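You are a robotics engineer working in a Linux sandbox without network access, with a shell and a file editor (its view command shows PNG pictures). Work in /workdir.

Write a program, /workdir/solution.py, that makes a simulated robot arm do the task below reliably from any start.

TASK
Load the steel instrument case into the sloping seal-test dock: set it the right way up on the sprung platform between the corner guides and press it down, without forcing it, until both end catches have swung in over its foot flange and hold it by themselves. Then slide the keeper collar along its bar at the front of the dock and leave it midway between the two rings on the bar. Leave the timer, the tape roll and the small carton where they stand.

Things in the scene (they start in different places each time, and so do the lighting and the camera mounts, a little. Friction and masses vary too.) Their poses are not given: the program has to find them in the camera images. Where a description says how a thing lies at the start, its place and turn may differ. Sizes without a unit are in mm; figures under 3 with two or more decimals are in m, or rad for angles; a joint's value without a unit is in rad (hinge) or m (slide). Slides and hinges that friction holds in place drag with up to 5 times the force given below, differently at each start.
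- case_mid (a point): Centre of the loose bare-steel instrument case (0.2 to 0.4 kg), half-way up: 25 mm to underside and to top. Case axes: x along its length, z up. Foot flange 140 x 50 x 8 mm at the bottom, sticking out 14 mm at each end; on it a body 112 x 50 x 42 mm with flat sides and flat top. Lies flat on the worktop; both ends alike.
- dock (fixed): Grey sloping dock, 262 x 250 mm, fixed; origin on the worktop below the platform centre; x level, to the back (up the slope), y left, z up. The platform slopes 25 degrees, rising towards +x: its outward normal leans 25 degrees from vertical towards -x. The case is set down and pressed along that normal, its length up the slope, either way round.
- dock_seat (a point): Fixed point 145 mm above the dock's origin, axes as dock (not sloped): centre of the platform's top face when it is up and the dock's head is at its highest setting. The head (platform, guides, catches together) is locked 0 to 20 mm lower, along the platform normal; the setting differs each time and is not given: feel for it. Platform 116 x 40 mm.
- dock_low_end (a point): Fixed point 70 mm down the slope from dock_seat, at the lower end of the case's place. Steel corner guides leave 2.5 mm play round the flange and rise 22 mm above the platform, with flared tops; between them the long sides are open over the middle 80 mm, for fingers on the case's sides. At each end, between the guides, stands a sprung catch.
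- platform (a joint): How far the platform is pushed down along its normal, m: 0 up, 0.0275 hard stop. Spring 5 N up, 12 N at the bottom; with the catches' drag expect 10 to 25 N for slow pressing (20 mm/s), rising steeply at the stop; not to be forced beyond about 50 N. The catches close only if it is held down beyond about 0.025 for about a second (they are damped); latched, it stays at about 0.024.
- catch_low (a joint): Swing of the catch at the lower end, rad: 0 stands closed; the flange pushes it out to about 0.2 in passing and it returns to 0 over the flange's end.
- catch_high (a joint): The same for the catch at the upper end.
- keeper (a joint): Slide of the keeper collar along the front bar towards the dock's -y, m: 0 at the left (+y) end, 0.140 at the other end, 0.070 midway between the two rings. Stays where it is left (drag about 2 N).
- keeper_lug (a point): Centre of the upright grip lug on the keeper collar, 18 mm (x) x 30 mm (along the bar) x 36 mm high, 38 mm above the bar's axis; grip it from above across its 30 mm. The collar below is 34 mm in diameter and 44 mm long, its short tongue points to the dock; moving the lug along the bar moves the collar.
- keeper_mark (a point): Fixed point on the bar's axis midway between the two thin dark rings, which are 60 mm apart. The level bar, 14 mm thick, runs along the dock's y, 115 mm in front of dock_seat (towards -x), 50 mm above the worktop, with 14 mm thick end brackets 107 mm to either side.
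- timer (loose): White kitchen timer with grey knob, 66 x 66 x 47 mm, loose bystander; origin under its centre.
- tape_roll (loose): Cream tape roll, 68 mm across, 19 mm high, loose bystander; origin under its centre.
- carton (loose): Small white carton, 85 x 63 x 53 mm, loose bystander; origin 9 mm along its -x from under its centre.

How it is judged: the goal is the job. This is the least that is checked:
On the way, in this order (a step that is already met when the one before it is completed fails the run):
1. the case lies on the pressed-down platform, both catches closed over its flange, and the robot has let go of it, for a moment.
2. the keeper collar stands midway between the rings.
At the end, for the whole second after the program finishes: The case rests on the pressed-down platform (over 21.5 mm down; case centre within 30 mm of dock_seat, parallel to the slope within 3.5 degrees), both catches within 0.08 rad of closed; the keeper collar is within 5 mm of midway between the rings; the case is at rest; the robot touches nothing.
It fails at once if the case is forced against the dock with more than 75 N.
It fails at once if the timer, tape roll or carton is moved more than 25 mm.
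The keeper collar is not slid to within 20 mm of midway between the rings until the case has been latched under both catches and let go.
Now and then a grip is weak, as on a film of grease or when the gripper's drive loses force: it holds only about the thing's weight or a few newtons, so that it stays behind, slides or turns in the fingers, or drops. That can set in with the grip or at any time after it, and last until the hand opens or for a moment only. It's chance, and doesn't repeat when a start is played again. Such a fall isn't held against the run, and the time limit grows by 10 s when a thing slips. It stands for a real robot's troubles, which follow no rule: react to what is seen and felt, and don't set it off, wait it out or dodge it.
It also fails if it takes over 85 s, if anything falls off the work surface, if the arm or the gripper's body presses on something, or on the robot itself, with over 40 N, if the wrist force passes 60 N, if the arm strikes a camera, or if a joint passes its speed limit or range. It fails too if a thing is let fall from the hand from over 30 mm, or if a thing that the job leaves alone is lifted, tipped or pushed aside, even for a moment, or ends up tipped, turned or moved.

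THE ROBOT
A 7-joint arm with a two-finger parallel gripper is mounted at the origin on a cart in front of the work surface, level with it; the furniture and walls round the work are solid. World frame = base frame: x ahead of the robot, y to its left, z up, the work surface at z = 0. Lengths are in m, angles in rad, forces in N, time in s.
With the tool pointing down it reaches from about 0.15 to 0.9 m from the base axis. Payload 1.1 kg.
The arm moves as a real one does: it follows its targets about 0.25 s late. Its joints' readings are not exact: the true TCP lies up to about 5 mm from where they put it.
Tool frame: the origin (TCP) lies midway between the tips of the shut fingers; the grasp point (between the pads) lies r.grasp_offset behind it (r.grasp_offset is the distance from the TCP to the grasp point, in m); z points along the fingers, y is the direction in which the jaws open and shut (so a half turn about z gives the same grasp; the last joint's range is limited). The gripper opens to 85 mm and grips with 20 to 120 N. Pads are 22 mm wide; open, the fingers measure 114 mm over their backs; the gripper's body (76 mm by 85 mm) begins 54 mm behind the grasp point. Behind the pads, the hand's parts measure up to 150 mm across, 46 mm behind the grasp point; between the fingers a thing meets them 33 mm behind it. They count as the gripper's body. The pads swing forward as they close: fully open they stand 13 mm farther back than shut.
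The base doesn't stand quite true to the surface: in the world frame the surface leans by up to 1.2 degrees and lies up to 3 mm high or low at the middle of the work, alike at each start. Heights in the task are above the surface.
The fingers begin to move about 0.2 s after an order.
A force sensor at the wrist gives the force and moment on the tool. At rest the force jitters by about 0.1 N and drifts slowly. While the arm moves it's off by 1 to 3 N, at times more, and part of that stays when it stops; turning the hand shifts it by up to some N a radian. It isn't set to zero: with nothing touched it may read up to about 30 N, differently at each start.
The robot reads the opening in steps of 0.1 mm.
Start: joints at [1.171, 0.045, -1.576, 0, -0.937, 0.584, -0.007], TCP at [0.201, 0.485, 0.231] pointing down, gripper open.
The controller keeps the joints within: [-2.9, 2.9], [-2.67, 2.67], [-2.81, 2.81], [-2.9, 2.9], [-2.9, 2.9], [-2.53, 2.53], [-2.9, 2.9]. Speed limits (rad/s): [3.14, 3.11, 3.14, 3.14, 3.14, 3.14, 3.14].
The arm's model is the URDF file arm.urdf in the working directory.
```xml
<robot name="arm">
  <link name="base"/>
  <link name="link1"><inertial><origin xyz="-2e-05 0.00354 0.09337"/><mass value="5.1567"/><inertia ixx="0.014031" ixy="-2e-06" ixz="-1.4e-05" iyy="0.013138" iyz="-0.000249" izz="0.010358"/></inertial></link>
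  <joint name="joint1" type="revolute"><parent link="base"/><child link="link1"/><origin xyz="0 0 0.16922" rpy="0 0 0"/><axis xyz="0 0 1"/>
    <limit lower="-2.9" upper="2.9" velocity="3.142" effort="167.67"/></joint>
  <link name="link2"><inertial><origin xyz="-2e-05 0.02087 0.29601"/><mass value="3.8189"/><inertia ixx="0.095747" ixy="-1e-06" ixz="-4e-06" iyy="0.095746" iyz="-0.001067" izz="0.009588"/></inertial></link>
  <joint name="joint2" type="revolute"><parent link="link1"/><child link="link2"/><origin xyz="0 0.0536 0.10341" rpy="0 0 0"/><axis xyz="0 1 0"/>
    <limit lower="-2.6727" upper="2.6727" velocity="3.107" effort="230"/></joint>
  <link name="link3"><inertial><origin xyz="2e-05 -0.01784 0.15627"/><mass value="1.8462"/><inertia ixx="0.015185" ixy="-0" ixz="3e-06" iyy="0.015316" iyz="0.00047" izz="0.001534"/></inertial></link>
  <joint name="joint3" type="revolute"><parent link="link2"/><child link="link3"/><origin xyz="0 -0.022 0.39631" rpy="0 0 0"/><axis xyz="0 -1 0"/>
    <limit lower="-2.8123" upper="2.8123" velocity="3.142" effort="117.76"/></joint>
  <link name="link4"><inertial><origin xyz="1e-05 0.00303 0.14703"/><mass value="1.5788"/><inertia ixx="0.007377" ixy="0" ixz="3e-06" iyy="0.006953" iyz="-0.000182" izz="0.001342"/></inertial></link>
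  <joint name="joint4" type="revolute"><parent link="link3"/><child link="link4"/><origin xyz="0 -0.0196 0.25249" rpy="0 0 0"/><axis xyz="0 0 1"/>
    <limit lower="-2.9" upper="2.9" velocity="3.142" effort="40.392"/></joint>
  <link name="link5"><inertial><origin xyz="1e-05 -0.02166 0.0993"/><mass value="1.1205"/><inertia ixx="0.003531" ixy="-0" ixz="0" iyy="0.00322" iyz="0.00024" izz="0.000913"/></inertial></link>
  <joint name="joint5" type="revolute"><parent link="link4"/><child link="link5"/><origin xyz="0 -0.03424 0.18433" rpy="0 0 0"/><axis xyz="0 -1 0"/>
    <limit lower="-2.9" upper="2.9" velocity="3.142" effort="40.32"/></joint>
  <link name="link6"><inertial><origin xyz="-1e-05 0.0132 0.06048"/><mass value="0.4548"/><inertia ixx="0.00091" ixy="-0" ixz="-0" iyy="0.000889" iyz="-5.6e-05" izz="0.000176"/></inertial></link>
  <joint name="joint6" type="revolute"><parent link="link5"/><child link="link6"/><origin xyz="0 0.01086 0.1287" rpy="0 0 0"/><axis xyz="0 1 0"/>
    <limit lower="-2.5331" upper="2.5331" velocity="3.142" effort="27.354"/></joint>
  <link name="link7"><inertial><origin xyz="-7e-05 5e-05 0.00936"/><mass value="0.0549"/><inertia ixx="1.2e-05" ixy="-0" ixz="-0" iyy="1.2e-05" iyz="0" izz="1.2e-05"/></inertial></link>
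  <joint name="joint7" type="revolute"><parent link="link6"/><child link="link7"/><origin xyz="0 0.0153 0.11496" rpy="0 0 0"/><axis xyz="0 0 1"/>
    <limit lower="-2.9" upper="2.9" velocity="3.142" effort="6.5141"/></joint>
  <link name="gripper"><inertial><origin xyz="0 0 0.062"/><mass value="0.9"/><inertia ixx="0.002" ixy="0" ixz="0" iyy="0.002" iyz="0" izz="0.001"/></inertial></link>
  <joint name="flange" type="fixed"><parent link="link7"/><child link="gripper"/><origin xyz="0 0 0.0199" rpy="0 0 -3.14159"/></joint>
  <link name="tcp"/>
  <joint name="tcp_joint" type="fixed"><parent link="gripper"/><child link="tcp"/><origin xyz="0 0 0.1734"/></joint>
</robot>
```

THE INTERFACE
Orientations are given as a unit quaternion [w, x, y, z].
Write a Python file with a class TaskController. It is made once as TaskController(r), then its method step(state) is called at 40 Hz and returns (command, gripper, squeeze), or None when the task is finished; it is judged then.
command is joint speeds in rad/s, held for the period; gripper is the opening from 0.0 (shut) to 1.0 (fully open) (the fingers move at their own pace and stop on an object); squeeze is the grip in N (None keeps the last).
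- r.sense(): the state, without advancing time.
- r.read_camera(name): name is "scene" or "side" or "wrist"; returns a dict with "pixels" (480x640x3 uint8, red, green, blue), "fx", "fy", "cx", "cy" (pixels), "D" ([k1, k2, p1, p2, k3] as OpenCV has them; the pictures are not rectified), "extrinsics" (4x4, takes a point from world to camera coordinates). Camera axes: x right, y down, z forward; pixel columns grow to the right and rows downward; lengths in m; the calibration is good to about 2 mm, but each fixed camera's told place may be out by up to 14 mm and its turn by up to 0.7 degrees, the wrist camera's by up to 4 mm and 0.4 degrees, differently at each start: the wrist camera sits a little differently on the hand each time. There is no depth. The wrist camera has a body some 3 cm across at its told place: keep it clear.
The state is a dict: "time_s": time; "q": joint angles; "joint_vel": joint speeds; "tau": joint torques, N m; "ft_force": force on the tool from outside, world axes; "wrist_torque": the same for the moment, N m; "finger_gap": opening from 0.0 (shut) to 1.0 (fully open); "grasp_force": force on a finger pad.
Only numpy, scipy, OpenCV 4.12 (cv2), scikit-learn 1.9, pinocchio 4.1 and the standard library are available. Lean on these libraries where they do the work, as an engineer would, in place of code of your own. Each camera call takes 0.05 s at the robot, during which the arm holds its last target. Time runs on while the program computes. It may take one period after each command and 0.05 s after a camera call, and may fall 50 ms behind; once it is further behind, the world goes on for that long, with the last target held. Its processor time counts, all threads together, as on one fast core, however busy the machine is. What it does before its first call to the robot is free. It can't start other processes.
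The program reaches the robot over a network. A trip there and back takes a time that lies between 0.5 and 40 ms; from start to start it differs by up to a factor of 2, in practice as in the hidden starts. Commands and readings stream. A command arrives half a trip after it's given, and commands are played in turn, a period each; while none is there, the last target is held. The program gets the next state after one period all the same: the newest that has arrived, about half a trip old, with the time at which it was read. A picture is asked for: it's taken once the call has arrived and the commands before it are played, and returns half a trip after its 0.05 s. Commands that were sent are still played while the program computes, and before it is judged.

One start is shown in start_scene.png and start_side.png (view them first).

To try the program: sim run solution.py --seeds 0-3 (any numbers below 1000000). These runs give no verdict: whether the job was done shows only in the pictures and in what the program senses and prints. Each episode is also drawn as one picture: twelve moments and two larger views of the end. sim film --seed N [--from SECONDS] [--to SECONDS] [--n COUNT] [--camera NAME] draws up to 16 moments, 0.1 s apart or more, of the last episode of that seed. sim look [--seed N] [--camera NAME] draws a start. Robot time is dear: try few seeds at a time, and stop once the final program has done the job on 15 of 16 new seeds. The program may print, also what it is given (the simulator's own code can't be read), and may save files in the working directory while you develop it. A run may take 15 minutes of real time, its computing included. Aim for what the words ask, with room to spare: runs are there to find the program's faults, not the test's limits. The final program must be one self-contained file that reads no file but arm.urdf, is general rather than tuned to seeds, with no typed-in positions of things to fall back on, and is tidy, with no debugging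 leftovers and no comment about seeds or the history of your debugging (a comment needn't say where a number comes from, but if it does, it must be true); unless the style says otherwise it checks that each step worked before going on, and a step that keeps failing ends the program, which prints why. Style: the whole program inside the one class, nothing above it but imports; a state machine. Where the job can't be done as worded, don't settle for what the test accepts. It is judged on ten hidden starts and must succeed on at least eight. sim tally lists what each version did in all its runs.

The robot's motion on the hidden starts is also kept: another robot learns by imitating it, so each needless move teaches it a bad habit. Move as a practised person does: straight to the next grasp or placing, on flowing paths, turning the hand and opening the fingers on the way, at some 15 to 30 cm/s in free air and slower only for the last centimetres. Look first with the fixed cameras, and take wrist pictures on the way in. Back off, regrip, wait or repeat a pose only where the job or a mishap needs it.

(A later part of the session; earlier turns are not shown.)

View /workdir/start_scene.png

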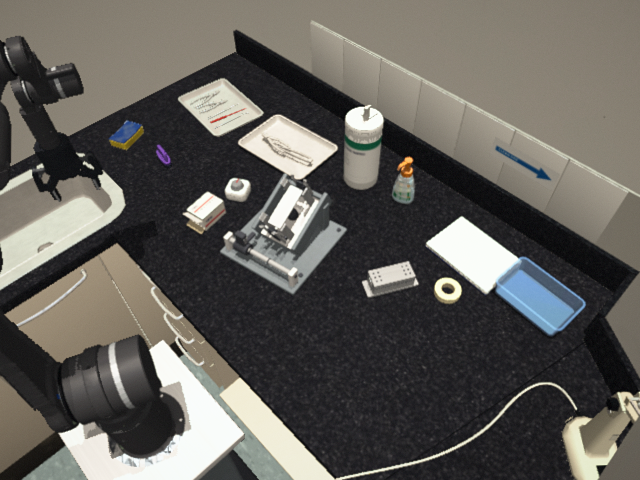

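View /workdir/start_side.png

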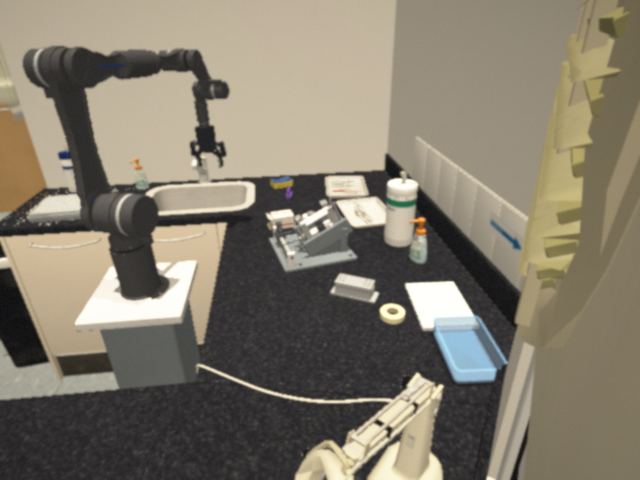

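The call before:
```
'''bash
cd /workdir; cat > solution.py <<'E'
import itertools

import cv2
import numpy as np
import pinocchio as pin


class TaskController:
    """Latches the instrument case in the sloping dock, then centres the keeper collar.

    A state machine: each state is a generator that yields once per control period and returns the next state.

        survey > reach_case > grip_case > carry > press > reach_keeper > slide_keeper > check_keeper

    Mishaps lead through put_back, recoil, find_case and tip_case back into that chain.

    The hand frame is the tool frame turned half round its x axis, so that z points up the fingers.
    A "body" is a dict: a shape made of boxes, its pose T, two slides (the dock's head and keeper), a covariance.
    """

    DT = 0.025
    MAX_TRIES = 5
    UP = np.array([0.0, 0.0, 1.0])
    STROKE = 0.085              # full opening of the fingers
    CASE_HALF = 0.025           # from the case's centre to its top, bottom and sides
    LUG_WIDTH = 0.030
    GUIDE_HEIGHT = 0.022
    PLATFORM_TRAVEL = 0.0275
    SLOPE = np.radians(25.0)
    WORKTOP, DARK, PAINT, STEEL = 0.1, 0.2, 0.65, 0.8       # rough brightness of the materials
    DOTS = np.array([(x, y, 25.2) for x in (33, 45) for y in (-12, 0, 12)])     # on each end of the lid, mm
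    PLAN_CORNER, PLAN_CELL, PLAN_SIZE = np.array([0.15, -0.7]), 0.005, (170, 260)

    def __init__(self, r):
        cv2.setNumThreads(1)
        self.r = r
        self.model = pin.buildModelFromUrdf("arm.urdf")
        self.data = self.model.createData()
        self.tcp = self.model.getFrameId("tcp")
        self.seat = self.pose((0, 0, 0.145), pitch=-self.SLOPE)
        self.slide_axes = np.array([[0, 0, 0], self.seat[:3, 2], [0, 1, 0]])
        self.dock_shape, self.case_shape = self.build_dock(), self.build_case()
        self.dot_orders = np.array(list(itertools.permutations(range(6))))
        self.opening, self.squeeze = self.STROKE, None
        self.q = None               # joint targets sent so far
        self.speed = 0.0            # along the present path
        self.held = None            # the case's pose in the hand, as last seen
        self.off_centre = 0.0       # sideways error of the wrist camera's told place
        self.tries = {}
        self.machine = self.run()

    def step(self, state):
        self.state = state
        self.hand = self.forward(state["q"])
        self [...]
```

View /workdir/m.png

```text
1 [640.5 117.3  -9. ] 0.88 0.82 [528.6 -87.7  18.9] 0.92 0.93 0.19
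2 [597.6  -9.4   8.4] 0.88 0.90 [ 466.8 -341.9   45.4] 0.81 0.93 0.16
3 [596.4  68.   -9.1] 0.85 0.88 [ 510.1 -173.7   10.7] 0.92 0.91 0.15
4 [588.1  87.7  21.7] 0.82 0.84 [ 435.  -219.2  169.3] 0.98 0.90 0.16
6 [582.   83.   -5.8] 0.85 0.85 [ 507.  -163.3  111.7] 0.94 0.91 0.15
7 [495.9 119.4 -21.9] 0.94 0.83 [ 359.8 -210.6  109.3] 0.99 0.95 0.16
8 [527.3  21.8  -0.9] 0.90 0.89 [ 553.  -357.8  112.2] 1.00 0.94 0.17
9 [609.6 102.2 -19. ] 0.93 0.71 [ 452.9 -122.3   79.7] 0.97 0.90 0.15
10 [582.4 132.4  -2.5] 0.76 0.77 [ 499.5 -307.3   29.7] 0.95 0.91 0.15
11 [550.4  18.1  10.3] 0.74 0.81 [ 581.4 -201.6    3.8] 0.90 0.94 0.15
12 [602.1  80.8 -23.8] 0.90 0.86 [ 446.4 -359.3   54.2] 1.00 0.90 0.14
13 [516.1  37.5 -26.8] 0.90 0.91 [ 396.4 -153.8  108.9] 0.60 0.90 0.16
14 [566.6 191.5   3.5] 0.83 0.66 [ 523.3 -208.4  126.4] 1.00 0.93 0.15
15 [552.5 178.3  -9.7] 0.81 0.79 [ 357.3 -264.2  149.2] 1.00 0.91 0.14
16 [534.6 -72.9  18.5] 0.84 0.88 [ 381.  -355.3  134.5] 1.00 0.96 0.17
17 [570.  177.3 -17.5] 0.87 0.78 [ 568.6 -339.4   20.7] 0.99 0.93 0.16
  keeper [-10.   68.6]
1.8 None 0.016
  keeper [-10.  66.]
2.7 (array([ 0.2,  0.4,  1. , -0.1,  0.2,  0.2]), np.float64(1.0), np.float64(12.0)) 0.097
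  keeper [-10.  66.]
3.0 (array([ 0.2,  0.1,  0.7, -0.1,  0.1,  0.5]), np.float64(0.99), np.float64(12.0)) 0.087
  keeper [-10.  66.]
3.4 (array([0.2, 0.1, 0.6, 0. , 0.1, 0.1]), np.float64(0.99), np.float64(12.0)) 0.091
5.3 (array([ 0.4, -0.1,  1.5,  0.1,  0.6, -0. ]), np.float64(0.96), np.float64(6.0)) 0.045
  keeper [-10.  66.]
6.0 (array([ 0.3, -0.2,  2. ,  0.3,  0.8, -0.1]), np.float64(0.98), np.float64(6.0)) 0.040
  keeper [-10.  66.]
6.3 (array([ 0.4, -0.2,  2.1,  0.2,  0.8, -0.3]), np.float64(0.95), np.float64(6.0)) 0.042
  keeper [-10.  66.]
6.6 (array([-0.1,  0.4, -0.2, -0.1,  0.1,  0.1]), np.float64(0.98), np.float64(6.0)) 0.049
  keeper [-10.  66.]
  keeper [-10.  66.]
12.1 (array([ 0.2,  0. ,  0.1, -0. , -0. ,  0. ]), np.float64(1.0), np.float64(12.0)) 0.073
  keeper [-10.  -45.7]
12.4 (array([-0. ,  0.1, -0.1,  0. , -0.1,  0.2]), np.float64(1.0), np.float64(12.0)) 0.070
  keeper [-10.   68.9]
12.8 (array([-1.2, -0.4, -2.3, -0.1,  1.5,  0.3]), np.float64(1.0), np.float64(6.0)) 0.037
  keeper [-10.    5.3]
16.4 (array([-0.4,  0.2, -0. , -0. ,  1.3,  0.5]), np.float64(1.0), np.float64(6.0)) 0.039
```

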